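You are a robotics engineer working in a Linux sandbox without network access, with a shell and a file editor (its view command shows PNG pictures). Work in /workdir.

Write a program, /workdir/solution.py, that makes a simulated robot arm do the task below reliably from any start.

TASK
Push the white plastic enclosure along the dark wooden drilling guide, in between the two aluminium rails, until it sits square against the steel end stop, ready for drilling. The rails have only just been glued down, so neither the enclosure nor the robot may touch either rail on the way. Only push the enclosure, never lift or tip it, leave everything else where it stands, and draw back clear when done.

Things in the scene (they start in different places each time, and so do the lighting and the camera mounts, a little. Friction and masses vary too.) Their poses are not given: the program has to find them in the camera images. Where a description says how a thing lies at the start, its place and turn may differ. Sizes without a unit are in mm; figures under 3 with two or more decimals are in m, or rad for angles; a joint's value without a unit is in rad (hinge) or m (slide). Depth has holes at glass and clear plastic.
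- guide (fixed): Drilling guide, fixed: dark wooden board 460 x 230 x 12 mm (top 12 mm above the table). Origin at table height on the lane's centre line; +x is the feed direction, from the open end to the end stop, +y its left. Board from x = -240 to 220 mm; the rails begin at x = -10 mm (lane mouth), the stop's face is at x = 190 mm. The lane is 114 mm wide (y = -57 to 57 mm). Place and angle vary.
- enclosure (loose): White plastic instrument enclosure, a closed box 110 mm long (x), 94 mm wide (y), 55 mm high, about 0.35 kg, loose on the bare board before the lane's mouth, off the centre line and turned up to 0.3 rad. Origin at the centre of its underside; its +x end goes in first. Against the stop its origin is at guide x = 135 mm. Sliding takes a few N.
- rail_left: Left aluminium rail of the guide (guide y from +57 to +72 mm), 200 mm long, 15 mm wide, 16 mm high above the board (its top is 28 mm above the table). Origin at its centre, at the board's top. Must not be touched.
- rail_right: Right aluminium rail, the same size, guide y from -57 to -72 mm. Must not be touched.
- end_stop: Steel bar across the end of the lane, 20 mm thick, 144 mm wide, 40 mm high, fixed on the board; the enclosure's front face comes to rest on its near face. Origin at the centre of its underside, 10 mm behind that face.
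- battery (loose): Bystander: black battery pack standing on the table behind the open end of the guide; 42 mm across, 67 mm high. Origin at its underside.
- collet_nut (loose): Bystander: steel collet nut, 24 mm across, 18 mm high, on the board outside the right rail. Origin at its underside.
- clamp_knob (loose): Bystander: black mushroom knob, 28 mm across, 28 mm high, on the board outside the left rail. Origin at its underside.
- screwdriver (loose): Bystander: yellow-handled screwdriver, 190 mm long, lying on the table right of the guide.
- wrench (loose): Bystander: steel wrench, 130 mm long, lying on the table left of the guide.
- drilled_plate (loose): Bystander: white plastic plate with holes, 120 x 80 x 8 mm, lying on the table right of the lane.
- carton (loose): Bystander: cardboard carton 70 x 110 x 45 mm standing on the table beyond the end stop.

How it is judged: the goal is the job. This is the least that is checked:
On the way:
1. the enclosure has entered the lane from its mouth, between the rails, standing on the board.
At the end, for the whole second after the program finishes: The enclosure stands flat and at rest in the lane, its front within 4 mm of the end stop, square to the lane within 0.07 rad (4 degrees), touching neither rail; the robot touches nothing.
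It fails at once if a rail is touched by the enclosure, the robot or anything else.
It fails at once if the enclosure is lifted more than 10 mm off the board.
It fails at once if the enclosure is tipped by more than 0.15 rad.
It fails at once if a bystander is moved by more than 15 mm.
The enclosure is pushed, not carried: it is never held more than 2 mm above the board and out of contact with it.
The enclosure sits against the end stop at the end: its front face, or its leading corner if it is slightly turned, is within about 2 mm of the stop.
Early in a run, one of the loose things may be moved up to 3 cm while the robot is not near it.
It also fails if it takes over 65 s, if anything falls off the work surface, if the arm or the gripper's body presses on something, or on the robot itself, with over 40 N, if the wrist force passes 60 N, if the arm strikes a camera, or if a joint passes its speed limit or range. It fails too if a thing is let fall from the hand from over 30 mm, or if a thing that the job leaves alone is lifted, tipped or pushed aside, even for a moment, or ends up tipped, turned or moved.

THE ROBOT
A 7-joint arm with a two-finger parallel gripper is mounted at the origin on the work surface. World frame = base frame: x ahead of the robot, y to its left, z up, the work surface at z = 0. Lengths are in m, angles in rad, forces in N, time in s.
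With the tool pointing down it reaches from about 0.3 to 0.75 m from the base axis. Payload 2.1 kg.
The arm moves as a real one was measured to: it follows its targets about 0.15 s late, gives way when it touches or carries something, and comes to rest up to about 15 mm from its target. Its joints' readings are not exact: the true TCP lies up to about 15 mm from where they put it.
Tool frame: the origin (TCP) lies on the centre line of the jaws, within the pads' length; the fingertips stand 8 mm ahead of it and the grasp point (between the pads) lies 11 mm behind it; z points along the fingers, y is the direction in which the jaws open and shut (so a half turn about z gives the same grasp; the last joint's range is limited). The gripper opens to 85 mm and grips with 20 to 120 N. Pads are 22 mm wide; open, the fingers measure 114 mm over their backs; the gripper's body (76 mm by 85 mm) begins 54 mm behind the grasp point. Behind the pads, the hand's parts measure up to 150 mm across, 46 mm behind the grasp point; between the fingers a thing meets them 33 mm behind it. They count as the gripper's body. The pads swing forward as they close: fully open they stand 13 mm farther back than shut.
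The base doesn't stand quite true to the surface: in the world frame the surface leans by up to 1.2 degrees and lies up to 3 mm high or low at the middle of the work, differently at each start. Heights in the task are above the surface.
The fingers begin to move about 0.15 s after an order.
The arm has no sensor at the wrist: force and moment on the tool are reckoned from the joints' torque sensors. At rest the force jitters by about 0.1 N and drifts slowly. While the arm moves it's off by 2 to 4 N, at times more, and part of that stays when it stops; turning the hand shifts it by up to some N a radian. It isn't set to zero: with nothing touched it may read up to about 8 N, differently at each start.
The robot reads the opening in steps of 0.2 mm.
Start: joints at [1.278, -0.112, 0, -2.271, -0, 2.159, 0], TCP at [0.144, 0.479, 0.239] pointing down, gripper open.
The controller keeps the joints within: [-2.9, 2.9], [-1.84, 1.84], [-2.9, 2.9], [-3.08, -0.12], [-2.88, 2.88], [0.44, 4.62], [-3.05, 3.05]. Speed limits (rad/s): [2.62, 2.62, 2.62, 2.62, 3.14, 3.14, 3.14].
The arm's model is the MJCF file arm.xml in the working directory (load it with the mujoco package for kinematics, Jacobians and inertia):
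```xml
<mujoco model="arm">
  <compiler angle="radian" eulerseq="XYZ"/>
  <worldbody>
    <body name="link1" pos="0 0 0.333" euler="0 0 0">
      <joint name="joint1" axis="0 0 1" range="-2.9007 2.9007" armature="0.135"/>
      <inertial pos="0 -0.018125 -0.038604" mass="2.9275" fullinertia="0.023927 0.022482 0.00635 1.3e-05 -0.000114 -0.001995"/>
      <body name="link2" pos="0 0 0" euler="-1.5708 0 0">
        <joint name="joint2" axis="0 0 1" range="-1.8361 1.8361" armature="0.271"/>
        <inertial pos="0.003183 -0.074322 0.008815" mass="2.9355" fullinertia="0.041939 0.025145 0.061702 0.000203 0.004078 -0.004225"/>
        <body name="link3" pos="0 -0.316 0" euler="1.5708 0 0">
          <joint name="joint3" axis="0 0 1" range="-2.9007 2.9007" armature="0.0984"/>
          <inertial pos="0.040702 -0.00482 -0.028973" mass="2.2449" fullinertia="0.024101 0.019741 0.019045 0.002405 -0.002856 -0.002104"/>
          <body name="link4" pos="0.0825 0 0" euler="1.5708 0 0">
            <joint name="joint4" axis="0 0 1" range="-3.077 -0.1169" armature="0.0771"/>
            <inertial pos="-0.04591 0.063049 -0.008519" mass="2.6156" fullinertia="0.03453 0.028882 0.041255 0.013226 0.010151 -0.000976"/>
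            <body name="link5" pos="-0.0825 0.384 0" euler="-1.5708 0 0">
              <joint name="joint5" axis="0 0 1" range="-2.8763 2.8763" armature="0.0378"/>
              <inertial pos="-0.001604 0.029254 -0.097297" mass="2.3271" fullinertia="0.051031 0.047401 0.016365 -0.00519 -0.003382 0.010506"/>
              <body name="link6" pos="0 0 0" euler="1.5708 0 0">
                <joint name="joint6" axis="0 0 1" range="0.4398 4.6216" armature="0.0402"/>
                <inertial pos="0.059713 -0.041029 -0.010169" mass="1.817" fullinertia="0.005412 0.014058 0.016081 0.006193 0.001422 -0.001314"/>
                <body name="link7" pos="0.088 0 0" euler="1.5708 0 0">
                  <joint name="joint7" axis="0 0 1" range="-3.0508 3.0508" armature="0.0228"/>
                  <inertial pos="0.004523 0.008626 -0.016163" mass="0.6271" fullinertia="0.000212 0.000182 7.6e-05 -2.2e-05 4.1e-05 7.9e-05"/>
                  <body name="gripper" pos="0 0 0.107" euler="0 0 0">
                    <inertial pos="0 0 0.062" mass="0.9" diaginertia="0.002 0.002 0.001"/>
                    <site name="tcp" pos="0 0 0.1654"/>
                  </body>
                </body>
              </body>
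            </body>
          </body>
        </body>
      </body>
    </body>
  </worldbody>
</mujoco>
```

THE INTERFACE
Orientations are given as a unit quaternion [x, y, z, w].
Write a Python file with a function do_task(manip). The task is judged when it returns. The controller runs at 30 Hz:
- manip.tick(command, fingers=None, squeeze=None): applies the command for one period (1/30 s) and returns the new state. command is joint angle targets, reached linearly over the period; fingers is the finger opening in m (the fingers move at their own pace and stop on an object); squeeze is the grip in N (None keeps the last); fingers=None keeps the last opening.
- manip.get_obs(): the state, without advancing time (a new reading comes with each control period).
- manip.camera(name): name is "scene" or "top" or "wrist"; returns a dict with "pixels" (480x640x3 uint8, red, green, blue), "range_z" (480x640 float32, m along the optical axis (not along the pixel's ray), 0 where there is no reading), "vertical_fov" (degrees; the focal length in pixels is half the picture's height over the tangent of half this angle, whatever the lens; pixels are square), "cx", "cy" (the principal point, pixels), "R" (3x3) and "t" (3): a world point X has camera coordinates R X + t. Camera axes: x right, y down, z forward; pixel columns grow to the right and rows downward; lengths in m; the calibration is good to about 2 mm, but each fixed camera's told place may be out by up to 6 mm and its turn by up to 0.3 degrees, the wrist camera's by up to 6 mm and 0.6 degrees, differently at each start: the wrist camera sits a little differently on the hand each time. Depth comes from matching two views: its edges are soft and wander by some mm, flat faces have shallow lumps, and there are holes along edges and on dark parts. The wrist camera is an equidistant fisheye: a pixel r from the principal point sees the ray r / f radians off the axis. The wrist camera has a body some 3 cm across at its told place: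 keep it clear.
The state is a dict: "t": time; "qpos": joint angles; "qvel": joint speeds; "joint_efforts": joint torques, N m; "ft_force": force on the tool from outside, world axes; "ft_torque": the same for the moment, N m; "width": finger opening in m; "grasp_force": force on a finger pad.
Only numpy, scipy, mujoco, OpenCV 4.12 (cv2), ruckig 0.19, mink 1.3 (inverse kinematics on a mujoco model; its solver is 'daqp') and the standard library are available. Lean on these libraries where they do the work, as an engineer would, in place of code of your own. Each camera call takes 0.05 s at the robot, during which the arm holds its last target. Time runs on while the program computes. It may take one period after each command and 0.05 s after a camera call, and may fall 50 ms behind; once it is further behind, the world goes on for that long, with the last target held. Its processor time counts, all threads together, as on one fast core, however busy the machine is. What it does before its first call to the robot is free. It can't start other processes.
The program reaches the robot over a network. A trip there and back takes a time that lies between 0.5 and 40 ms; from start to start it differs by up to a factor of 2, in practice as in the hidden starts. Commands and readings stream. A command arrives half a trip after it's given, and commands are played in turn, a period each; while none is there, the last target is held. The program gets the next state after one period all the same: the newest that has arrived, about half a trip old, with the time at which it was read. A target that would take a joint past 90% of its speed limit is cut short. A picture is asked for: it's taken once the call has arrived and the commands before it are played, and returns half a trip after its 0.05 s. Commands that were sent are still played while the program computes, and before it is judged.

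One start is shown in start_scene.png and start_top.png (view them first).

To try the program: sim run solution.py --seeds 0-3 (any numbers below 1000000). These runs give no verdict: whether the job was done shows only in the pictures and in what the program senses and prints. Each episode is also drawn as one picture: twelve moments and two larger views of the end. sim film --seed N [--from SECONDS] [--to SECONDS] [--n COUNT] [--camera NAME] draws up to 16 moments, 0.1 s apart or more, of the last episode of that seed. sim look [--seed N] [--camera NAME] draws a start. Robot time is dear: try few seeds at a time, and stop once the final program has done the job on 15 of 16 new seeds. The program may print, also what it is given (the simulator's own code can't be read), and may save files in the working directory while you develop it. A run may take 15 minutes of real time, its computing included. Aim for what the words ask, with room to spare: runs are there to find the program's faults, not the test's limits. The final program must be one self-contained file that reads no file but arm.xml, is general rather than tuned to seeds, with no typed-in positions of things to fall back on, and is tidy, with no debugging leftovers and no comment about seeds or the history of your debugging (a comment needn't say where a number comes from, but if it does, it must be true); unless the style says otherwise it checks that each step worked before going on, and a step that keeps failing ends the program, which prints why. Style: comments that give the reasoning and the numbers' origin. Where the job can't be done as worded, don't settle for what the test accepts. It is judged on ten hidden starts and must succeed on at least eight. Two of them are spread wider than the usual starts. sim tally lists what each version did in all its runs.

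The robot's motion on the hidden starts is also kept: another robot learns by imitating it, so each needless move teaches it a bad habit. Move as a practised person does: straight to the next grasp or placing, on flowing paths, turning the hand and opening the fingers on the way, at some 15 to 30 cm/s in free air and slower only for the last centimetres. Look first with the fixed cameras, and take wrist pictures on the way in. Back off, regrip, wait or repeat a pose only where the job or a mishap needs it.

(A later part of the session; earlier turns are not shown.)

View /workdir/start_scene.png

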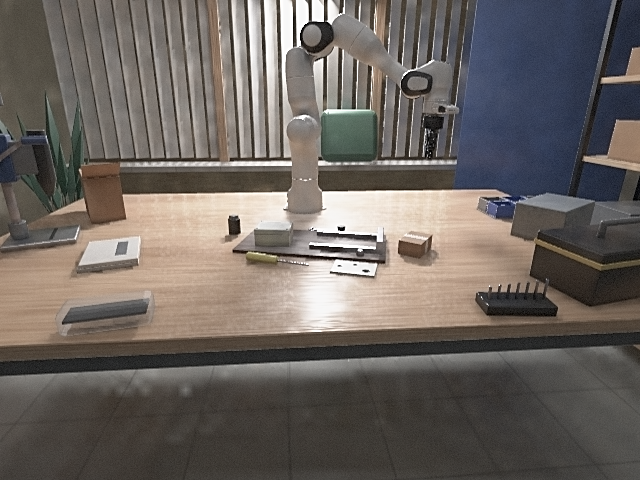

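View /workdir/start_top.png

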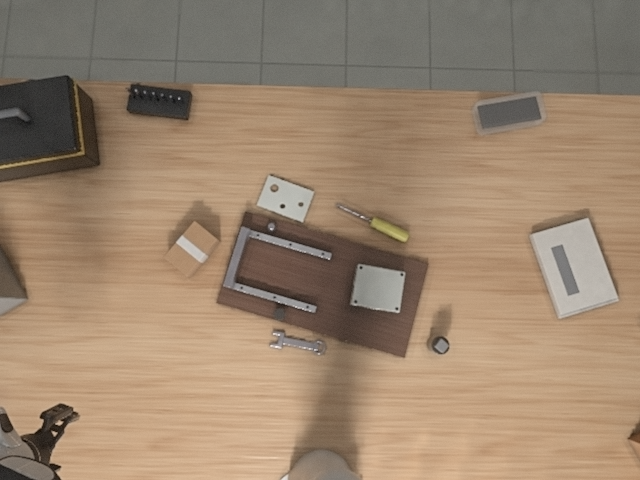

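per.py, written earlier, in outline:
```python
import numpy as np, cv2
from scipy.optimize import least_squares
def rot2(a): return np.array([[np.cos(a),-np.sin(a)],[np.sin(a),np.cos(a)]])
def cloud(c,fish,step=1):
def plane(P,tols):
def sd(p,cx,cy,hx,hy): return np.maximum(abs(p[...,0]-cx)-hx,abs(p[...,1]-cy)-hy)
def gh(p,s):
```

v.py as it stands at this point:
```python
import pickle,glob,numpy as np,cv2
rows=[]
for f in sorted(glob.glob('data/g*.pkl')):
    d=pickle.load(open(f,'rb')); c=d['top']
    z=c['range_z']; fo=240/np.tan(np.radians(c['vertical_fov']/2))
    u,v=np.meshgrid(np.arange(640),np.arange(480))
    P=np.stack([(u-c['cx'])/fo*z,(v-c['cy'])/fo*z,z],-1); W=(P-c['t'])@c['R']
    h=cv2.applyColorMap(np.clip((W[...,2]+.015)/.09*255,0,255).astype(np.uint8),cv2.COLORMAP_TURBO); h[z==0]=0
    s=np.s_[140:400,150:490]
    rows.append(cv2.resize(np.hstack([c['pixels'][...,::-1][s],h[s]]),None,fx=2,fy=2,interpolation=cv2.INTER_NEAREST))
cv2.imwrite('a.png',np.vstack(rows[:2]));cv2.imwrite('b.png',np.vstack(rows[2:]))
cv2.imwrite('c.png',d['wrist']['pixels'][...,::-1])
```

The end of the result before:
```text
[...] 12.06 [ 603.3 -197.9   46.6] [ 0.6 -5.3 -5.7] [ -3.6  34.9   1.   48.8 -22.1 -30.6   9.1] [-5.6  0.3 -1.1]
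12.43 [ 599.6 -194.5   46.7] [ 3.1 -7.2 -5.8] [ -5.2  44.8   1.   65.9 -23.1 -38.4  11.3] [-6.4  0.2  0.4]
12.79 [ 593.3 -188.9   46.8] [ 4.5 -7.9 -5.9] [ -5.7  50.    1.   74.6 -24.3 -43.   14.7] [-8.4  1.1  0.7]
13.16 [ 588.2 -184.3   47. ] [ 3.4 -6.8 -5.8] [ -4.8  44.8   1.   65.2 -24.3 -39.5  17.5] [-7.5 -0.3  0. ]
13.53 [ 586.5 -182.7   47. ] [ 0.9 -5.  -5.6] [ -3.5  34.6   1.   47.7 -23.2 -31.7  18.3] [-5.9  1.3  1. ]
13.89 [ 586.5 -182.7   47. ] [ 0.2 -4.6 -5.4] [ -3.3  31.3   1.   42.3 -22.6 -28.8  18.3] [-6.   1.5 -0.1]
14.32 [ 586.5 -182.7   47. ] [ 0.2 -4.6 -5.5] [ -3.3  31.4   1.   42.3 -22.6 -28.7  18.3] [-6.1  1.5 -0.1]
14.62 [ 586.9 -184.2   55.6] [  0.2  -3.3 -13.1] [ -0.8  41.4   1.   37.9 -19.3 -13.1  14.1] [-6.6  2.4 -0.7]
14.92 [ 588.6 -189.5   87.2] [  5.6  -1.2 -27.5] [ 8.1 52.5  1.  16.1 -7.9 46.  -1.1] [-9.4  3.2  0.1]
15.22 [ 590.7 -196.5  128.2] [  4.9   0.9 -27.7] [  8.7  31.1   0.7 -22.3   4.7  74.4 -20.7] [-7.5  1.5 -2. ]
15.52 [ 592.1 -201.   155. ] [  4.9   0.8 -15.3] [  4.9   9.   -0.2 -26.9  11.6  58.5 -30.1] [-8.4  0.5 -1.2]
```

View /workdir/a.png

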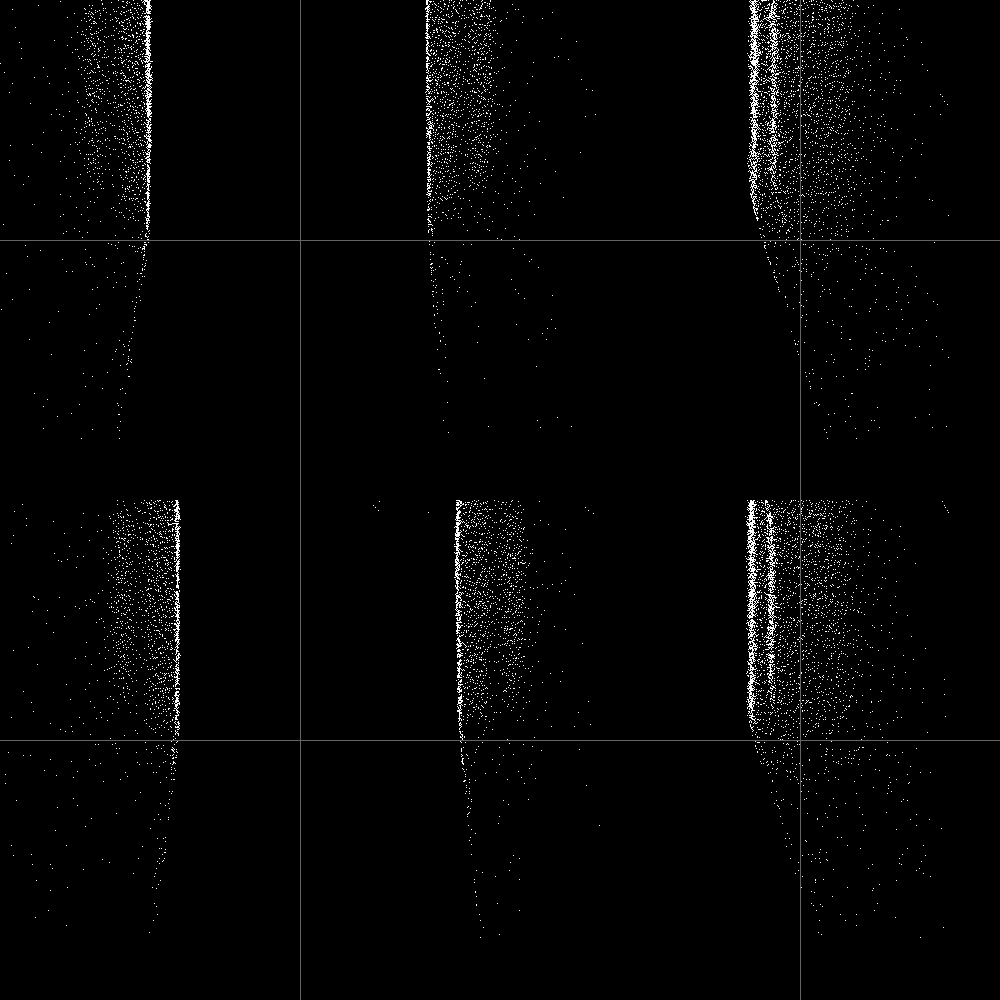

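```bash
cd /workdir; cat > plan.py <<'E'
import numpy as np,time
from scipy.optimize import nnls
from per import rot2
MU,C=.6,.072
def gens(side,al):
    if side==0: con=[((-.055,s*.037),(1,0)) for s in(1,-1)]
    else: con=[((-.055,side*(.047-.085*np.cos(al))),(1,0)),((-.055+.085*np.sin(al),side*.047),(0,-side))]
    g=[]
    for p,n in con:
        for m in(MU,-MU):
            f=(n[0]-m*n[1],n[1]+m*n[0]); g.append([*f,(p[0]*f[1]-p[1]*f[0])/C**2])
    return np.array(g).T
def clear(b):
    c=np.array([[1,1],[1,-1],[-1,1],[-1,-1]])*[.055,.047]@rot2(b[2]).T+b[:2]
    d=np.c_[-.01-c[:,0],.057-abs(c[:,1])]; t=abs((np.array([[-.01,.057],[-.01,-.057]])-b[:2])@rot2(b[2]))-[.055,.047]
    d=np.r_[d,t]; return (np.hypot(*np.maximum(d,0).T)+np.minimum(d.max(1),0)).min()
def steer(b,g,side,P):
    B=g.copy();B[:2]=rot2(b[2])@g[:2]
    if side==0: W=np.array([[3,0,0],[0,1,P['lf']],[0,P['wr'],-P['wr']*.055]]); d=np.array([P['D'],-b[1],-b[2]])
    else: W=np.array([[P['wx'],0,0],[0,1,.055],[0,P['wc'],-P['wc']*.055]]); d=np.array([P['xg']-b[0],-b[1],-b[2]])
    return B@nnls(W@B,W@d)[0]
def sim(b,side,al,P):
    b=np.array(b,float);g=gens(side,al);cl=1
    for i in range(70):
        v=steer(b,g,side,P);n=np.linalg.norm(v*[1,1,.055])
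        if n<.002 or b[0]>0:break
        b=b+v/n*min(n,.003);cl=min(cl,clear(b))
    return cl,b
def best(b,P):
    r=sim(b,0,0,P)[0]
    if r>.0055:return r,0
    o=[(r,0)]
    for s in(1,-1):
        for al in(35,50,65,78):
            c,e=sim(b,s,np.radians(al),P);o.append((min(c,sim(e,0,0,P)[0]),al))
    return max(o)
if __name__=='__main__':
    rng=np.random.default_rng(0);N=120
    S=np.c_[rng.uniform(-.135,-.115,N),rng.uniform(-.035,.035,N),rng.uniform(-.3,.3,N)]
    a=rng.uniform(0,7,N);S2=S*[1,1.2,1.1]+np.c_[np.cos(a),np.sin(a),0*a]*.03
    P0=dict(D=.025,lf=.055,wr=.3,wx=1,wc=.5,xg=-.08)
    for ch in({},{'wr':.1},{'wr':.6},{'D':.015},{'D':.04},{'lf':.09},{'wx':.5},{'wc':.25},{'wc':1},{'xg':-.09},{'xg':-.075}):
        P={**P0,**ch};o=[]
        for s in(S,S2):
            r=np.array([best(b,P) for b in s]);o+=[(r[:,1]==0).mean(),(r[:,0]>.0055).mean(),(r[:,0]>.003).mean()]
        print(ch,np.round(o,2))
        if not ch: print(np.unique(r[:,1],return_counts=True),np.c_[S2,r][r[:,0]<.004].round(3))
E
python plan.py
cat > lag.py <<'E'
import pickle,numpy as np
for n in('28','6'):
    L=pickle.load(open(f'data/e_{n}.pkl','rb'))['log'][:105]
    Q=np.array([l[1] for l in L]);M=np.array([l[2]['qpos'] for l in L]);V=np.gradient(M,axis=0)*30;A=np.gradient(V,axis=0)*30
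    print([ (np.linalg.lstsq(np.c_[V[:,j],np.sign(V[:,j])*(abs(V[:,j])>.01),A[:,j]],Q[:,j]-M[:,j],rcond=None)[0]).round(3).tolist() for j in range(7)])
E
python lag.py
```

```text
{} [0.76 1.   1.   0.49 1.   1.  ]
(array([ 0., 35., 50., 65., 78.]), array([59,  7,  5, 10, 39])) []
{'wr': 0.1} [0.76 1.   1.   0.52 1.   1.  ]
{'wr': 0.6} [0.75 1.   1.   0.48 1.   1.  ]
{'D': 0.015} [0.8  1.   1.   0.58 1.   1.  ]
{'D': 0.04} [0.57 1.   1.   0.38 1.   1.  ]
{'lf': 0.09} [0.75 1.   1.   0.48 1.   1.  ]
{'wx': 0.5} [0.76 1.   1.   0.49 1.   1.  ]
{'wc': 0.25} [0.76 1.   1.   0.49 1.   1.  ]
{'wc': 1} [0.76 1.   1.   0.49 1.   1.  ]
{'xg': -0.09} [0.76 1.   1.   0.49 1.   1.  ]
{'xg': -0.075} [0.76 1.   1.   0.49 1.   1.  ]
[[0.161, 0.013, 0.01], [0.181, 0.022, 0.026], [-0.926, 0.023, 0.12], [0.186, 0.012, 0.025], [0.193, 0.025, 0.031], [0.129, 0.008, -0.004], [0.227, 0.03, 0.008]]
[[0.162, 0.012, 0.009], [0.186, 0.026, 0.021], [-0.48, 0.013, 0.128], [0.212, 0.018, 0.016], [0.15, 0.027, 0.036], [0.303, 0.025, 0.024], [0.193, 0.044, 0.024]]
```

```bash
cd /workdir; cat > solution.py <<'E'
"""Push the enclosure between the rails of the drilling guide, up to the end stop.

The top camera finds the guide and the enclosure. From then on the wrist camera measures both
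in the same depth picture, so that the errors of the arm and of the camera mounts drop out of
the enclosure's place in the lane. Two spread fingertips push the rear face, which lets the
hand steer. If the run-up is too short for that, they first push it into line by a rear corner.

Units are m, rad, s and N. Poses are in the guide's frame, with z = 0 on the board's top:
the enclosure ("box") is (x, y, yaw), and the hand is (x, y, yaw, lean, z), taken midway
between the leading corners of the fingertips.
"""
import cv2
import mink
import mujoco
import numpy as np
from ruckig import InputParameter, OutputParameter, Ruckig
from scipy.optimize import least_squares, nnls
from scipy.spatial.transform import Rotation

DT = 1 / 30

# Sizes from the task description.
BOX_HALF, BOX_H = np.array([0.055, 0.047]), 0.055
BOARD_X, BOARD_HALF_W, BOARD_H = (-0.24, 0.22), 0.115, 0.012
MOUTH_X, LANE_HALF_W, RAIL_OUTER, RAIL_H = -0.010, 0.057, 0.072, 0.016
STOP_X, STOP_BACK, STOP_H = 0.190, 0.210, 0.040
SEAT_X = STOP_X - BOX_HALF[0]
PAD_HALF_W, FULL_OPENING = 0.011, 0.085

# Pushing model. In a trial the pads held on the box at a slant of about 0.6. Weight borne on
# the four corners is the case in which the box is hardest to turn, so the model assumes it.
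PAD_FRICTION = 0.6
SUPPORT_RADIUS = np.hypot(*BOX_HALF)
PUSH_Z = 0.032         # below the stop's top, so no tipping there; all of the finger above the rails
STANDOFF = 0.014       # the fingers come down this far from the box
LOOK_AHEAD = 0.020     # steering aims to be on the centre line within this much travel
STAGING_X = -0.085     # a corner push ends here, the box's front 20 mm short of the mouth
ROOMY, TIGHT = 0.0055, 0.003   # rail clearance wanted / least accepted; centred it is 10 mm

TRAVEL_SPEED, LIFT_SPEED = 0.30, 0.18
STEER_SPEED, LANE_SPEED, SEAT_SPEED = 0.035, 0.07, 0.012
PUSH_ACCEL = 0.10
SEAT_FORCE = 6.0       # rise over the sliding force; the reading is off by 2 to 4 N in motion
JAM_FORCE = 15.0       # far more than sliding takes
OVERTRAVEL = 0.012     # the most the hand is ordered past the stop
LOOK_Z, HOP_Z = 0.14, 0.08   # fingertip heights for a wide wrist view / for passing over the box
PICTURE_TICKS = 6      # commands between two wrist pictures
MAX_PUSHES = 5


class Failure(Exception):
    """The job can't safely go on."""


# ---------------------------------------------------------------- geometry

def rot2(angle):
    c, s = np.cos(angle), np.sin(angle)
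    return np.array([[c, -s], [s, c]])


def compose(a, b):
    """Planar pose b, given in the frame a, in a's parent frame."""
    return np.r_[a[:2] + rot2(a[2]) @ b[:2], a[2] + b[2]]


def inverse(a):
    return np.r_[-a[:2] @ rot2(a[2]), -a[2]]


def transform(rotation, position):
    T = np.eye(4)
    T[:3, :3], T[:3, 3] = rotation, position
    return T


def planar_transform(pose, z=0.0):
    return transform(Rotation.from_rotvec([0, 0, pose[2]]).as_matrix(), [*pose[:2], z])


def apply(T, points):
    return points @ T[:3, :3].T + T[:3, 3]


def outside(points, low, high):
    """How far points lie outside an upright rectangle (negative inside)."""
    return np.maximum(np.maximum(low[0] - points[..., 0], points[..., 0] - high[0]),
                      np.maximum(low[1] - points[..., 1], points[..., 1] - high[1]))


def fit_plane(points, bands):
    """Coefficients of z = ax + by + c, fitted to the points within ever narrower bands."""
    A = np.c_[points[:, :2], np.ones(len(points))]
    plane = np.array([0, 0, np.median(points[:, 2])])
    for band in bands:
        near = abs(A @ plane - points[:, 2]) < band
        plane = np.linalg.lstsq(A[near], points[near, 2], rcond=None)[0]
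    return plane


def box_corners(box):
    return np.array([[1, 1], [1, -1], [-1, 1], [-1, -1]]) * BOX_HALF @ rot2(box[2]).T + box[:2]


def front_x(box):
    return box_corners(box)[:, 0].max()


def rail_clearance(box):
    """Least distance of a box corner from a rail, or of a rail's tip from the box."""
    corners = box_corners(box)
    tips = np.array([[MOUTH_X, LANE_HALF_W], [MOUTH_X, -LANE_HALF_W]])
    gaps = np.r_[np.c_[MOUTH_X - corners[:, 0], LANE_HALF_W - abs(corners[:, 1])],
                 abs((tips - box[:2]) @ rot2(box[2])) - BOX_HALF]
    return (np.hypot(*np.maximum(gaps, 0).T) + np.minimum(gaps.max(1), 0)).min()


# ---------------------------------------------------------------- top camera

def focal_length(picture):
    return picture["range_z"].shape[0] / 2 / np.tan(np.radians(picture["vertical_fov"]) / 2)


def pixel_rays(picture, fisheye):
    """Each pixel's ray in camera axes, scaled to unit depth."""
    rows, cols = picture["range_z"].shape
    f = focal_length(picture)
    u, v = np.meshgrid((np.arange(cols) - picture["cx"]) / f, (np.arange(rows) - picture["cy"]) / f)
    if fisheye:
        r = np.maximum(np.hypot(u, v), 1e-9)
        stretch = np.tan(r) / r
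        u, v = u * stretch, v * stretch
    return np.stack([u, v, np.ones_like(u)], -1)


def guide_relief(xy, blur):
    """The guide's height above the table, its edges spread over `blur`."""
    xy = np.stack([xy[..., 0], abs(xy[..., 1])], -1)

    def block(low, high):
        return np.clip(0.5 - outside(xy, low, high) / blur, 0, 1)

    return (BOARD_H * block((BOARD_X[0], -BOARD_HALF_W), (BOARD_X[1], BOARD_HALF_W))
            + np.maximum(RAIL_H * block((MOUTH_X, LANE_HALF_W), (STOP_X, RAIL_OUTER)),
                         STOP_H * block((STOP_X, -RAIL_OUTER), (STOP_BACK, RAIL_OUTER))))


# The guide is searched for in a height map of all that the arm can reach in front of it.
# Heights are capped at the rails' top, so that tall things can't outweigh the guide's shape.
CELL, MAP_ORIGIN, MAP_SHAPE = 0.008, np.array([0.1, -0.64]), (112, 160)
MAP_CAP, TEMPLATE_RADIUS = BOARD_H + RAIL_H, 34
_axis = np.arange(-TEMPLATE_RADIUS, TEMPLATE_RADIUS + 1) * CELL
_grid = np.stack(np.meshgrid(_axis, _axis, indexing="ij"), -1)
TEMPLATES = [(yaw, np.minimum(guide_relief(_grid @ rot2(yaw), CELL), MAP_CAP).astype(np.float32))
             for yaw in np.arange(0, 2 * np.pi, 0.08)]


def match_guide(xy, height):
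    """The guide's rough planar pose in the world, by template matching."""
    cells = np.ravel_multi_index(((xy - MAP_ORIGIN) / CELL).astype(int).T, MAP_SHAPE)
    size = np.prod(MAP_SHAPE)
    relief = (np.bincount(cells, height.clip(0, MAP_CAP), size)
              / np.maximum(np.bincount(cells, minlength=size), 1))
    relief = np.pad(relief.reshape(MAP_SHAPE).astype(np.float32), TEMPLATE_RADIUS)
    matches = []
    for yaw, template in TEMPLATES:
        _, score, _, (col, row) = cv2.minMaxLoc(
            cv2.matchTemplate(relief, template, cv2.TM_CCOEFF_NORMED))
        matches.append((score, *(MAP_ORIGIN + (np.array([row, col]) + 0.5) * CELL), yaw))
    score, *pose = max(matches)
    if score < 0.5:
        raise Failure("the top camera doesn't show the guide")
    return np.array(pose)


def survey(picture):
    """The guide's planar pose and the board's height in the world, and the box's pose."""
    depth = picture["range_z"][::2, ::2]
    points = (pixel_rays(picture, False)[::2, ::2] * depth[..., None])[depth > 0]
    points = (points - picture["t"]) @ picture["R"]
    points = points[(outside(points, MAP_ORIGIN, MAP_ORIGIN + CELL * np.array(MAP_SHAPE)) < -1e-6)
                    & (abs(points[:, 2]) < 0.12)]
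    table = fit_plane(points[::5], (0.015, 0.008, 0.004, 0.003))
    xy = points[:, :2]
    height = points[:, 2] - xy @ table[:2] - table[2]

    def within(pose):
        return (xy - pose[:2]) @ rot2(pose[2])

    def refine(relief, pose, near, loss):
        p, h = xy[near], height[near]
        return least_squares(lambda x: relief((p - x[:2]) @ rot2(x[2])) - h, pose, loss=loss,
                             f_scale=0.005, x_scale=[1, 1, 10], ftol=1e-4).x

    guide = match_guide(xy, height)
    board = (BOARD_X[0], -BOARD_HALF_W), (BOARD_X[1], BOARD_HALF_W)
    guide = refine(lambda p: guide_relief(p, 0.012), guide,
                   outside(within(guide), *board) < 0.02, "cauchy")

    lid = (outside(within(guide), *board) < 0) & (abs(height - BOARD_H - BOX_H) < 0.007)
    if lid.sum() < 100:
        raise Failure("the top camera doesn't show the enclosure on the board")
    box = np.r_[np.median(xy[lid], axis=0), guide[2]]
    box = refine(lambda p: BOARD_H + BOX_H * np.clip(0.5 - outside(p, -BOX_HALF, BOX_HALF) / 0.012, 0, 1),
                 box, np.hypot(*within(box).T) < 0.09, "soft_l1")
    return guide, guide[:2] @ table[:2] + table[2] + BOARD_H, compose(inverse(guide), box)


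# ---------------------------------------------------------------- wrist camera

def edge(start, end, normal, top, drop, count):
    """Samples along a step: place, outward normal, height of its top and depth of its drop."""
    return np.c_[np.linspace(start, end, count), np.tile([*normal, top, drop], (count, 1))]


# The board's long sides stay in view when the box hides the rails, and fix the lane as well.
GUIDE_EDGES = np.vstack(
    [edge((BOARD_X[0], -0.10), (BOARD_X[0], 0.10), (-1, 0), 0, BOARD_H, 20),
     edge((STOP_BACK, -0.065), (STOP_BACK, 0.065), (1, 0), STOP_H, 0.03, 20)]
    + [samples for s in (1, -1) for samples in (
        edge((-0.23, s * BOARD_HALF_W), (0.21, s * BOARD_HALF_W), (0, s), 0, BOARD_H, 60),
        edge((0, s * RAIL_OUTER), (0.18, s * RAIL_OUTER), (0, s), RAIL_H, RAIL_H, 40),
        edge((MOUTH_X, s * 0.061), (MOUTH_X, s * 0.068), (-1, 0), RAIL_H, RAIL_H, 5))])
BOX_EDGES = np.vstack([samples for s in (1, -1) for samples in (
    edge((-0.048, s * BOX_HALF[1]), (0.048, s * BOX_HALF[1]), (0, s), BOX_H, 0.02, 24),
    edge((s * BOX_HALF[0], -0.04), (s * BOX_HALF[0], 0.04), (s, 0), BOX_H, 0.02, 20))])


class WristView:
    """One wrist depth picture, read in a frame that is moved onto the guide by `find_guide`."""

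    def __init__(self, picture, rays, frame):
        self.picture, self.rays, self.frame = picture, rays, frame
        depth = picture["range_z"]
        depth = np.where(depth > 0, depth, cv2.medianBlur(depth, 5))
        self.depth = np.where(depth > 0, depth, np.nan)

    def to_camera(self):
        return transform(self.picture["R"], self.picture["t"]) @ self.frame

    def camera_pose(self):
        return np.linalg.inv(self.to_camera())

    def points(self, pixels):
        return apply(self.camera_pose(), self.rays[pixels] * self.depth[pixels][..., None])

    def height_towards(self, targets):
        """Height of the surface that the camera sees when it looks at the targets."""
        x, y, z = np.moveaxis(apply(self.to_camera(), targets), -1, 0)
        r = np.maximum(np.hypot(x, y), 1e-9)
        scale = focal_length(self.picture) * np.arctan2(r, z) / r
        col = np.rint(x * scale + self.picture["cx"]).astype(int)
        row = np.rint(y * scale + self.picture["cy"]).astype(int)
        pixels = row.clip(0, self.depth.shape[0] - 1), col.clip(0, self.depth.shape[1] - 1)
        return np.where((pixels[0] == row) & (pixels[1] == col), self.points(pixels)[..., 2], np.nan)

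    def find_steps(self, places, normals, top, drop, reach):
        """Distance along each normal to the nearest downward step, and whether there is one."""
        half_way = (top - drop / 2)[:, None]
        # Where a step's wall faces the camera, half height is seen on that wall; elsewhere the
        # depth jumps at the top edge.
        facing = ((self.camera_pose()[:2, 3] - places) * normals).sum(1) > 0
        pitch, span = (0.0005, 6) if reach < 0.01 else (0.001, 3)
        along = np.arange(-reach - span * pitch, reach + span * pitch, pitch)
        targets = np.empty((len(places), len(along), 3))
        targets[..., :2] = places[:, None] + along[:, None] * normals[:, None]
        targets[..., 2] = np.where(facing, top - drop / 2, top)[:, None]
        height = self.height_towards(targets)
        upper, lower = (height >= half_way) & (height < top[:, None] + 0.004), height < half_way
        step = (upper[:, :-2 * span - 1] & upper[:, span:-span - 1]
                & lower[:, span + 1:-span] & lower[:, 2 * span + 1:])
        along = along[span:-span - 1] + pitch / 2
        return along[np.where(step, abs(along), np.inf).argmin(1)], step.any(1)

    def fit(self, edges, pose, reaches):
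        """Move a planar pose until its edges lie on the picture's; also mark those that do."""
        hold = np.diag([0.3, 0.3, 0.002])   # keeps what the visible edges leave undetermined
        for reach in reaches:
            arms, normals = edges[:, :2] @ rot2(pose[2]).T, edges[:, 2:4] @ rot2(pose[2]).T
            offset, found = self.find_steps(pose[:2] + arms, normals, edges[:, 4], edges[:, 5], reach)
            J = np.c_[normals, arms[:, 0] * normals[:, 1] - arms[:, 1] * normals[:, 0]]
            weight = found * 1.0
            for scale in np.geomspace(reach / 2, 0.0015, 6):
                shift = np.linalg.solve(J.T * weight @ J + hold, J.T * weight @ offset)
                weight = found / (1 + ((J @ shift - offset) / scale) ** 2)
            pose = pose + shift
        return pose, weight > 0.3

    def find_guide(self, reaches):
        points = self.points(np.s_[::6, ::6]).reshape(-1, 3)
        points = points[(outside(points, (-0.22, -0.1), (STOP_X, 0.1)) < 0) & (abs(points[:, 2]) < 0.035)]
        if len(points) < 200:
            return False
        a, b, c = fit_plane(points, (0.008, 0.004, 0.002))
        self.frame = self.frame @ transform(Rotation.from_rotvec([b, -a, 0]).as_matrix(), [0, 0, c])
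        pose, matched = self.fit(GUIDE_EDGES, np.zeros(3), reaches)
        self.frame = self.frame @ planar_transform(pose)
        return (matched & (GUIDE_EDGES[:, 3] != 0)).sum() >= 20

    def find_box(self):
        """The box's pose, or None if too little of it shows."""
        points = self.points(np.s_[::4, ::4])
        lid = cv2.morphologyEx((abs(points[..., 2] - BOX_H) < 0.005).astype(np.uint8),
                               cv2.MORPH_OPEN, np.ones((3, 3), np.uint8))
        count, labels, stats, _ = cv2.connectedComponentsWithStats(lid)
        if count < 2:
            return None
        largest = 1 + stats[1:, cv2.CC_STAT_AREA].argmax()
        centre, size, angle = cv2.minAreaRect(points[labels == largest][:, :2].astype(np.float32))
        if min(size) < 0.065:
            return None
        yaw = (np.radians(angle) + np.pi / 4) % (np.pi / 2) - np.pi / 4
        box, matched = self.fit(BOX_EDGES, np.array([*centre, yaw]), (0.025, 0.005))
        ends = BOX_EDGES[:, 2] != 0
        return box if (matched & ends).sum() >= 8 and (matched & ~ends).sum() >= 20 else None


def finger_offset(picture, rays, mount):
    """How far to the side the wrist camera sees the middle between the open pads."""
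    points = apply(mount, (rays * picture["range_z"][..., None])[::2, ::2].reshape(-1, 3))
    y = points[(abs(points[:, 0]) < 0.018) & (abs(points[:, 2] + 0.024) < 0.010), 1]
    pads = [y[abs(y - side * FULL_OPENING / 2) < 0.012] * side for side in (1, -1)]
    if min(map(len, pads)) < 20:
        raise Failure("the wrist camera doesn't show the fingers")
    return (np.percentile(pads[0], 10) - np.percentile(pads[1], 10)) / 2


# ---------------------------------------------------------------- pushing model

class Stance:
    """Two fingertips on the box: both on its rear face, or one each side of a rear corner."""

    def __init__(self, lean, side=0, angle=0.0):
        self.lean, self.side = lean, side
        half_x, half_y = BOX_HALF
        if side:
            self.opening = FULL_OPENING
            contacts = np.array([[-half_x, side * (half_y - self.opening * np.cos(angle))],
                                 [-half_x + self.opening * np.sin(angle), side * half_y]])
            normals = [(1, 0), (0, -side)]
        else:
            self.opening = 0.068   # wide for leverage, yet 13 mm inside the face's ends
            contacts = np.array([[-half_x, self.opening / 2], [-half_x, -self.opening / 2]])
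            normals = [(1, 0), (1, 0)]
        self.hand = np.r_[contacts.mean(0), -side * angle]
        # Quasi-static sliding with an ellipsoidal limit surface: each edge of a contact's
        # friction cone gives a motion of the box, and the hand can impose any positive sum.
        motions = []
        for (px, py), (nx, ny) in zip(contacts, normals):
            for slant in (PAD_FRICTION, -PAD_FRICTION):
                fx, fy = nx - slant * ny, ny + slant * nx
                motions.append([fx, fy, (px * fy - py * fx) / SUPPORT_RADIUS ** 2])
        self.motions = np.array(motions).T

    def pose(self, box, standoff=0.0):
        """The hand's pose for this stance, drawn back by `standoff`."""
        planar = compose(compose(box, self.hand), np.array([-standoff, 0, 0]))
        return np.r_[planar, self.lean, PUSH_Z]

    def steer(self, box):
        """The possible motion nearest to the wanted one: its direction and its length."""
        advance = STAGING_X - box[0] if self.side else LOOK_AHEAD
        # Weighed are the advance and the sideways errors of the front and of the rear; the
        # front counts more, as it meets the rails first.
        weigh = np.array([[1 if self.side else 3, 0, 0], [0, 1, BOX_HALF[0]], [0, 0.4, -0.4 * BOX_HALF[0]]])
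        motions = np.r_[rot2(box[2]) @ self.motions[:2], self.motions[2:]]
        motion = motions @ nnls(weigh @ motions, weigh @ [advance, -box[1], -box[2]])[0]
        length = np.linalg.norm(motion * [1, 1, BOX_HALF[0]])
        return motion / max(length, 1e-9), length

    def forecast(self, box):
        """Least rail clearance of this push up to halfway into the mouth, and its last pose."""
        clearance = rail_clearance(box)
        for _ in range(60):
            direction, length = self.steer(box)
            if length < 0.002 or box[0] > MOUTH_X:
                break
            box = box + direction * min(length, 0.003)
            clearance = min(clearance, rail_clearance(box))
        return clearance, box


# A lean makes the fingertips lead, so that they set the height of the push, and turns the wrist
# camera ahead. Far from the base the arm reaches only with less. At a corner the lean is small,
# to keep the palm above the box.
REAR_STANCES = [Stance(lean) for lean in (0.38, 0.28, 0.17)]
CORNER_STANCES = [Stance(0.17, side, angle) for angle in (0.85, 1.1, 1.3, 0.6) for side in (1, -1)]


# ---------------------------------------------------------------- arm

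MODEL = mujoco.MjModel.from_xml_path("arm.xml")


class Arm:
    """Makes the hand follow poses in the guide's frame."""

    # The arm trails its targets, and friction stops its joints up to 0.05 rad short of them.
    # Feedback on the difference from a plain lag makes up for the friction alone.
    LAG, GAIN, INTEGRAL_GAIN, MAX_TRIM = 0.16, 0.5, 3.5, 0.08

    def __init__(self, manip):
        self.manip = manip
        self.state = manip.get_obs()
        self.joints = self.state["qpos"].copy()
        self.expected = self.joints.copy()
        self.trim = np.zeros(7)
        self.opening = FULL_OPENING
        self.side_offset = 0.0
        self.frame = np.eye(4)
        self.config = mink.Configuration(MODEL)
        self.tool_task = mink.FrameTask("tcp", "site", position_cost=1.0, orientation_cost=0.3)
        self.elbow_task = mink.PostureTask(MODEL, cost=[0, 0, 0.02, 0, 0, 0, 0])
        self.elbow_task.set_target(np.zeros(7))
        self.limits = [mink.ConfigurationLimit(MODEL, min_distance_from_limits=0.05)]

    def tool_pose(self, joints):
        self.config.update(joints)
        return self.config.get_transform_frame_to_world("tcp", "site").as_matrix()

    def tip(self):
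        """The hand's reference point in the tool frame."""
        # The tips stand 8 mm ahead of the TCP when shut and swing back 13 mm as they open;
        # the square law stands in for the linkage.
        return np.array([-PAD_HALF_W, self.side_offset, 0.008 - 0.013 * (self.opening / FULL_OPENING) ** 2])

    def hand_from_tool(self, tool):
        """Planar pose of the hand for a tool pose in the guide's frame."""
        return np.r_[apply(tool, self.tip())[:2], np.arctan2(-tool[0, 1], tool[1, 1])]

    def solve(self, hand, joints, iterations):
        """Joint angles for a hand pose. The tool's -x side, with the camera, faces ahead."""
        x, y, yaw, lean, z = hand
        rotation = Rotation.from_euler("ZY", [yaw, np.pi - lean]).as_matrix()
        tool = self.frame @ transform(rotation, [x, y, z] - rotation @ self.tip())
        self.tool_task.set_target(mink.SE3.from_matrix(tool))
        self.config.update(joints)
        for _ in range(iterations):
            step = mink.solve_ik(self.config, [self.tool_task, self.elbow_task], 1.0, "daqp",
                                 damping=1e-5, limits=self.limits)
            self.config.integrate_inplace(step, 1.0)
        return self.config.q.copy()

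    def reaches(self, hand):
        """Whether the arm gets there with the elbow still bent and some wrist turn to spare."""
        place = apply(self.frame, np.array([hand[0], hand[1], 0]))
        bearing = np.arctan2(place[1], place[0])
        heading = np.arctan2(self.frame[1, 0], self.frame[0, 0]) + hand[2]
        guess = np.array([bearing, 0.5, 0, -1.8, 0, 2.3, np.clip((bearing - heading + 2 * np.pi) % (2 * np.pi) - np.pi, -2.8, 2.8)])
        joints = self.solve(hand, guess, 8)
        miss = np.linalg.norm(self.tool_task.compute_error(self.config))
        return miss < 0.003 and joints[3] < -0.75 and abs(joints[6]) < 2.85

    def follow(self, hand):
        """Command one control period."""
        previous, before = self.joints, self.state["t"]
        self.joints = self.solve(hand, self.joints, 2)
        error = self.expected - self.state["qpos"]
        command = self.joints + self.trim + self.GAIN * error
        self.state = self.manip.tick(np.clip(command, *MODEL.jnt_range.T), fingers=self.opening)
        elapsed = self.state["t"] - before
        self.expected += (previous - self.expected) * min(elapsed / self.LAG, 1)
        self.trim = np.clip(self.trim + self.INTEGRAL_GAIN * DT * error, -self.MAX_TRIM, self.MAX_TRIM)


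class Glide:
    """Jerk-limited motion of some coordinates to a target that may change on the way."""

    def __init__(self, position, velocity, max_velocity, max_acceleration):
        n = len(position)
        self.generator, self.now, self.next = Ruckig(n, DT), InputParameter(n), OutputParameter(n)
        self.now.current_position, self.now.current_velocity = position, velocity
        self.now.max_velocity, self.now.max_acceleration = max_velocity, max_acceleration
        self.now.max_jerk = 8 * np.array(max_acceleration)
        self.time_left = np.inf

    def advance(self, target, periods):
        self.now.target_position = target
        for _ in range(periods):
            self.generator.update(self.now, self.next)
            self.next.pass_to_input(self.now)
        self.time_left = self.next.trajectory.duration - self.next.time
        return np.array(self.next.new_position)


# ---------------------------------------------------------------- the job

class Job:
    def __init__(self, manip):
        self.manip = manip
        self.arm = arm = Arm(manip)
        guide, board_z, self.box = survey(manip.camera("top"))
        arm.frame = self.frame = planar_transform(guide, board_z)

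        # The arm is still at rest, so the camera's told pose gives its mount on the tool.
        picture = manip.camera("wrist")
        tool = arm.tool_pose(arm.joints)
        self.rays = pixel_rays(picture, fisheye=True)
        self.mount = np.linalg.inv(transform(picture["R"], picture["t"]) @ tool)
        arm.side_offset = finger_offset(picture, self.rays, self.mount)
        arm.state = manip.get_obs()

        # Yaw is counted in whole turns too, such that yaw 0 lies within the last joint's range.
        tool = np.linalg.inv(self.frame) @ tool
        self.hand = np.r_[arm.hand_from_tool(tool), 0, apply(tool, arm.tip())[2]]
        bearing = np.arctan2(guide[1], guide[0])
        unwound = arm.joints[0] + np.pi - arm.joints[6] - bearing - (guide[2] - bearing) % (2 * np.pi)
        self.hand[2] += 2 * np.pi * np.round((unwound - self.hand[2]) / (2 * np.pi))
        self.velocity = np.zeros(5)
        self.grip = None          # the hand's planar pose in the box's frame, as last seen
        self.sightings = 0
        self.ticks_since_picture = 0

    # ---- one control period

    def periods(self, looking):
        """How many periods of the path the next command is to cover.

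        A picture holds the arm's target for about two periods. The commands before and after
        it each make up one, so that the lagging arm runs on evenly.
        """
        due = looking and self.ticks_since_picture >= PICTURE_TICKS - 1
        return 2 if due or (self.ticks_since_picture == 0 and self.velocity.any()) else 1

    def command(self, hand, periods, opening):
        arm = self.arm
        arm.opening += np.clip(opening - arm.opening, -0.03 * DT, 0.03 * DT)
        # Ease onto the guide's newest measured pose, lest the hand jump.
        used, measured = mink.SE3.from_matrix(arm.frame), mink.SE3.from_matrix(self.frame)
        arm.frame = used.interpolate(measured, 0.15).as_matrix()
        self.velocity, self.hand = (hand - self.hand) / (periods * DT), hand
        arm.follow(hand)
        self.ticks_since_picture += 1

    def picture_due(self):
        return self.ticks_since_picture >= PICTURE_TICKS

    def look(self):
        """Measure guide, box and hand with the wrist camera; False if it doesn't show them."""
        self.ticks_since_picture = 0
        view = WristView(self.manip.camera("wrist"), self.rays, self.frame)
        # At first the told poses of both cameras and of the arm may add up to some 30 mm.
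        if not view.find_guide((0.04, 0.012, 0.005) if self.sightings < 3 else (0.012, 0.005)):
            return False
        box = view.find_box()
        if box is None:
            return False
        self.frame, self.box = view.frame, box
        tool = view.camera_pose() @ np.linalg.inv(self.mount)
        self.grip = compose(inverse(box), self.arm.hand_from_tool(tool))
        self.sightings += 1
        return True

    def resistance(self):
        """The force on the hand against the feed direction, with the reading's unknown bias."""
        return -self.arm.state["ft_force"] @ self.frame[:3, 0]

    # ---- planning

    def prospect(self, stance):
        """Rail clearance to be expected from a stance and the rear push that follows it."""
        clearance, box = stance.forecast(self.box)
        return min(clearance, REAR_STANCES[0].forecast(box)[0]) if stance.side else clearance

    def choose_stance(self):
        """The first reachable stance with room to spare, or else the one with the most room."""
        def reachable(stance):
            return self.arm.reaches(stance.pose(self.box, STANDOFF))

        rear = next(filter(reachable, REAR_STANCES), None)
        options = [rear] if rear else []
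        if front_x(self.box) < MOUTH_X:
            outer_side = np.sign(self.box[1] + BOX_HALF[0] * self.box[2])
            options += [stance for stance in CORNER_STANCES if stance.side == outer_side]
        best, best_clearance = None, TIGHT
        for stance in options:
            clearance = self.prospect(stance)
            if clearance > best_clearance and (stance is rear or reachable(stance)):
                best, best_clearance = stance, clearance
                if clearance > ROOMY:
                    break
        if best is None:
            raise Failure(f"no push within reach clears the rails from {np.round(self.box, 3)}")
        return best

    # ---- motions

    def glides(self, target):
        """Generators for the hand's level motion and for its height, from its present motion."""
        way = abs(target[:2] - self.hand[:2]) + 0.1
        level = Glide(self.hand[:4], self.velocity[:4],
                      [*(TRAVEL_SPEED * way / np.linalg.norm(way)), 1.3, 0.6], [0.6, 0.6, 3.0, 2.0])
        return level, Glide(self.hand[4:], self.velocity[4:], [LIFT_SPEED], [0.7])

    def approach(self, cruise_z):
        """Fly to a stance and come down into it, correcting by wrist pictures on the way."""
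        stance, planned_for = self.choose_stance(), self.box
        level, height = self.glides(stance.pose(self.box))
        seen = misses = 0
        while True:
            target = stance.pose(self.box, STANDOFF)
            off = abs(target - self.hand)
            looking = np.hypot(*off[:2]) < 0.22 and off[2] < 1.3
            periods = self.periods(looking)
            # The fingers may pass the height of the box's top only once they are beside it.
            in_place = np.hypot(*off[:2]) < 0.005 and off[2] < 0.06
            in_time = level.time_left < (self.hand[4] - BOX_H) / LIFT_SPEED + 0.1
            z = PUSH_Z if seen and (in_place or in_time) else cruise_z
            if z == PUSH_Z and in_place and off[4] < 0.008:
                return stance
            self.command(np.r_[level.advance(target[:4], periods), height.advance([z], periods)],
                         periods, stance.opening)
            if not (looking and self.picture_due()):
                continue
            if self.look():
                seen += 1
                # The box may have been moved since the stance was chosen.
                moved = np.linalg.norm((self.box - planned_for) * [1, 1, BOX_HALF[0]])
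                if moved > 0.004 and self.hand[4] > HOP_Z - 0.005:
                    planned_for = self.box
                    if moved > 0.012 or self.prospect(stance) < (ROOMY + TIGHT) / 2:
                        stance = self.choose_stance()
            elif (misses := misses + 1) > 15:
                raise Failure("the wrist camera doesn't find the enclosure and the guide")

    def push(self, stance):
        """Close in and steer the box; True if it has met the stop, False for a new stance."""
        height = Glide(self.hand[4:], self.velocity[4:], [LIFT_SPEED], [0.7])
        lean = self.hand[3]
        # `box` is where the box will be once the arm has caught up with its target.
        box = self.box
        grip = compose(inverse(box), self.hand[:3])
        speed, touching, misses = 0.0, False, 0
        free_force, forces = self.resistance(), []
        while True:
            periods = self.periods(looking=True)
            dt = periods * DT
            direction, length = stance.steer(box)
            if stance.side:
                if touching and length < 0.002:
                    return False
                limit = min(STEER_SPEED, 3 * length + 0.005)
            else:
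                # Slow until the front is through the mouth, and for the last few mm.
                braking = np.sqrt(SEAT_SPEED ** 2 + PUSH_ACCEL * max(SEAT_X - 0.004 - box[0], 0))
                limit = min(braking, LANE_SPEED if front_x(box) > MOUTH_X + 0.015 else STEER_SPEED)
            speed = min(limit, speed + 2 * PUSH_ACCEL * dt)

            if touching:
                box = box + direction * speed * dt
            else:
                gap = stance.hand - grip
                distance = np.linalg.norm(gap * [1, 1, BOX_HALF[0]])
                touching = distance <= speed * dt
                grip = grip + gap * (1 if touching else speed * dt / distance)
            lean += 0.2 * (stance.lean - lean)
            self.command(np.r_[compose(box, grip), lean, height.advance([PUSH_Z], periods)],
                         periods, stance.opening)

            forces.append(self.resistance())
            if box[0] > SEAT_X - 0.005:
                if np.mean(forces[-2:]) > np.median(forces[-45:]) + SEAT_FORCE or box[0] > SEAT_X + OVERTRAVEL:
                    return True
            elif np.mean(forces[-3:]) > free_force + JAM_FORCE:
                raise Failure("something blocks the push")

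            if not self.picture_due():
                continue
            if not self.look():
                if (misses := misses + 1) > 2:
                    return False
                continue
            misses = 0
            if touching and self.grip[0] > stance.hand[0] - 0.008:
                # Take up any slip of the box on the fingers, leaving the hand's target as it is.
                grip = grip + 0.6 * (self.grip - grip)
                box = compose(self.hand[:3], inverse(grip))
            if rail_clearance(self.box) < TIGHT / 2:
                return False
            if not stance.side and front_x(box) < MOUTH_X and stance.forecast(box)[0] < TIGHT:
                return False

    def withdraw(self, z, finish):
        """Back off the box and rise to z; stop there if `finish`, else leave once above the box."""
        target = np.r_[compose(self.hand[:3], np.array([-0.028, 0, 0])), self.hand[3], z]
        level, height = self.glides(target)
        start = self.arm.tool_pose(self.arm.state["qpos"])[:3, 3]
        for tick in range(90):
            # Rising while the pads still touch would lift the box's rear.
            moved = self.arm.tool_pose(self.arm.state["qpos"])[:3, 3] - start
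            free = np.linalg.norm(moved[:2]) > 0.004 or tick > 20
            self.command(np.r_[level.advance(target[:4], 1), height.advance([z if free else PUSH_Z], 1)],
                         1, self.arm.opening)
            if self.hand[4] > (z - 0.001 if finish else BOX_H + 0.012):
                return

    def seated(self):
        """Whether a fresh picture shows the box square against the stop and clear of the rails."""
        if not any(self.look() for _ in range(3)):
            raise Failure("the wrist camera doesn't show whether the enclosure is seated")
        gap = STOP_X - front_x(self.box)
        print(f"gap to the stop {gap * 1e3:.1f} mm, turn {self.box[2]:.3f} rad, "
              f"rail clearance {rail_clearance(self.box) * 1e3:.1f} mm")
        return gap < 0.0015 and abs(self.box[2]) < 0.03 and rail_clearance(self.box) > 0.001

    def run(self):
        cruise_z = LOOK_Z
        for _ in range(MAX_PUSHES):
            stance = self.approach(cruise_z)
            try:
                at_stop = self.push(stance)
            except Failure:
                self.withdraw(LOOK_Z, finish=True)
                raise
            self.withdraw(LOOK_Z if at_stop else HOP_Z, finish=at_stop)
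            if at_stop and self.seated():
                return
            cruise_z = HOP_Z
        raise Failure(f"the enclosure isn't seated after {MAX_PUSHES} pushes")


def do_task(manip):
    try:
        Job(manip).run()
        print("done: the enclosure sits against the stop")
    except Failure as reason:
        print("giving up:", reason)
E
cat > hook.py <<'E'

import pickle,os,time,traceback
_L=dict(cmd=[],look=[],ev=[],pics=[])
def _wrap(name):
    f=getattr(Job,name)
    def g(s,*a,**k):
        t=s.arm.state['t']
        r=f(s,*a,**k)
        if name=='command':
            T=np.linalg.inv(s.frame)@s.arm.tool_pose(s.arm.state['qpos']) if 0 else None
            _L['cmd'].append((s.hand.copy(),s.arm.state,s.arm.frame,s.arm.joints,s.arm.expected.copy(),s.arm.trim,s.arm.tip(),s.resistance()))
        elif name=='look': _L['look'].append((t,r,s.box,s.grip,s.frame,s.hand,_L['ph']))
        else:
            print(f'{t:.2f}-{s.arm.state["t"]:.2f}',name,(r.side,r.lean,r.hand.round(3).tolist(),round(s.prospect(r)*1e3,1) if name=='choose_stance' else '') if isinstance(r,Stance) else r,(s.box*1e3).round(1))
        return r
    def h(s,*a,**k):
        if name in('push','approach','withdraw'): _L['ph']=name; _L['ev'].append((s.arm.state['t'],name))
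        return g(s,*a,**k)
    setattr(Job,name,h)
for n in('command','look','choose_stance','approach','push','withdraw'):_wrap(n)
_do=do_task
def do_task(manip):
    class M:
        tick=staticmethod(manip.tick);get_obs=staticmethod(manip.get_obs)
        def camera(s,n):
            p=manip.camera(n);_L['pics'].append(p);return p
    try:_do(M())
    except Exception: print(traceback.format_exc())
    ok=[l for l in _L['look'] if l[1]]
    tag=f"{abs(hash(_L['pics'][0]['t'].round(5).tobytes().hex().__len__())*0+int(_L['pics'][0]['t'][2]*1e6))%100000}"
    print('tag',tag,'looks',len(ok),'/',len(_L['look']),'min clearance',min(rail_clearance(l[2]) for l in ok)*1e3, 'guide',_L['look'][-1][4][:2,3].round(3),np.arctan2(*_L['look'][-1][4][1::-1,0]).round(2))
    for p in _L['pics'][2:]: p.pop('pixels')
    pickle.dump(_L,open(f'data/r{tag}.pkl','wb'))
E
cat > t0.py <<'E'
import pickle,glob,time,numpy as np
from solution import *
for f in sorted(glob.glob('data/g*.pkl')):
    d=pickle.load(open(f,'rb'))
    class M:
        def get_obs(s):return d['obs']
        def camera(s,n):return d[n]
    t=time.process_time();j=Job(M());t1=time.process_time();s=j.choose_stance();print(j.box,j.hand,j.arm.side_offset,s.side,s.lean,s.hand,t1-t,time.process_time()-t1,abs(j.arm.solve(j.hand,j.arm.joints,3)-j.arm.joints).max())
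E
python t0.py
```

```text
[-0.12401207  0.01654838 -0.25684807] [0.24402806 0.54654932 3.17948782 0.         0.22732842] -0.0009327061216386108 0 0.38 [-0.055  0.     0.   ] 2.5607629889999997 0.0573176550000003 0.0034808872665221813
[-0.13470894 -0.00358044 -0.18623566] [0.59178432 0.41306129 2.78539932 0.         0.23255201] -0.0007216834335245226 0 0.38 [-0.055  0.     0.   ] 1.1161868609999992 0.02348751599999943 0.003501692315963645
[-0.13026878 -0.00653304 -0.05314072] [0.62433558 0.1931395  2.49147384 0.         0.23158441] 0.003555125471961792 0 0.38 [-0.055  0.     0.   ] 1.0826017659999998 0.011189422000001059 0.0035291527088556762
[-0.12042872  0.02836303  0.15208837] [0.28433091 0.53499855 3.23830462 0.         0.22621361] -0.002311213549437866 1 0.17 [-0.02307058  0.01895072 -0.85      ] 1.403177404000001 0.026140518000000057 0.0035156668191724805
```

```bash
cd /workdir; cat > t1.py <<'E'
import pickle,glob,time,numpy as np,cProfile,pstats
from solution import *
d=pickle.load(open(glob.glob('data/g*.pkl')[0],'rb'));survey(d['top'])
p=cProfile.Profile();t=time.process_time();p.runcall(survey,d['top']);print(time.process_time()-t);pstats.Stats(p).sort_stats('cumtime').print_stats(12)
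E
python t1.py | cut -c1-150; OPENBLAS_NUM_THREADS=1 python t1.py|head -3; env|grep -i thread
```

```text
0.19449461499999998
         6285 function calls (6273 primitive calls) in 0.194 seconds

   Ordered by: cumulative time
   List reduced from 249 to 12 due to restriction <12>

   ncalls  tottime  percall  cumtime  percall filename:lineno(function)
        1    0.010    0.010    0.194    0.194 /workdir/solution.py:176(survey)
        1    0.007    0.007    0.130    0.130 /workdir/solution.py:158(match_guide)
       79    0.117    0.001    0.117    0.001 {matchTemplate}
        2    0.001    0.000    0.037    0.018 /workdir/solution.py:190(refine)
       48    0.003    0.000    0.017    0.000 /workdir/solution.py:192(<lambda>)


0.09053142899999989
         6285 function calls (6273 primitive calls) in 0.090 seconds
```

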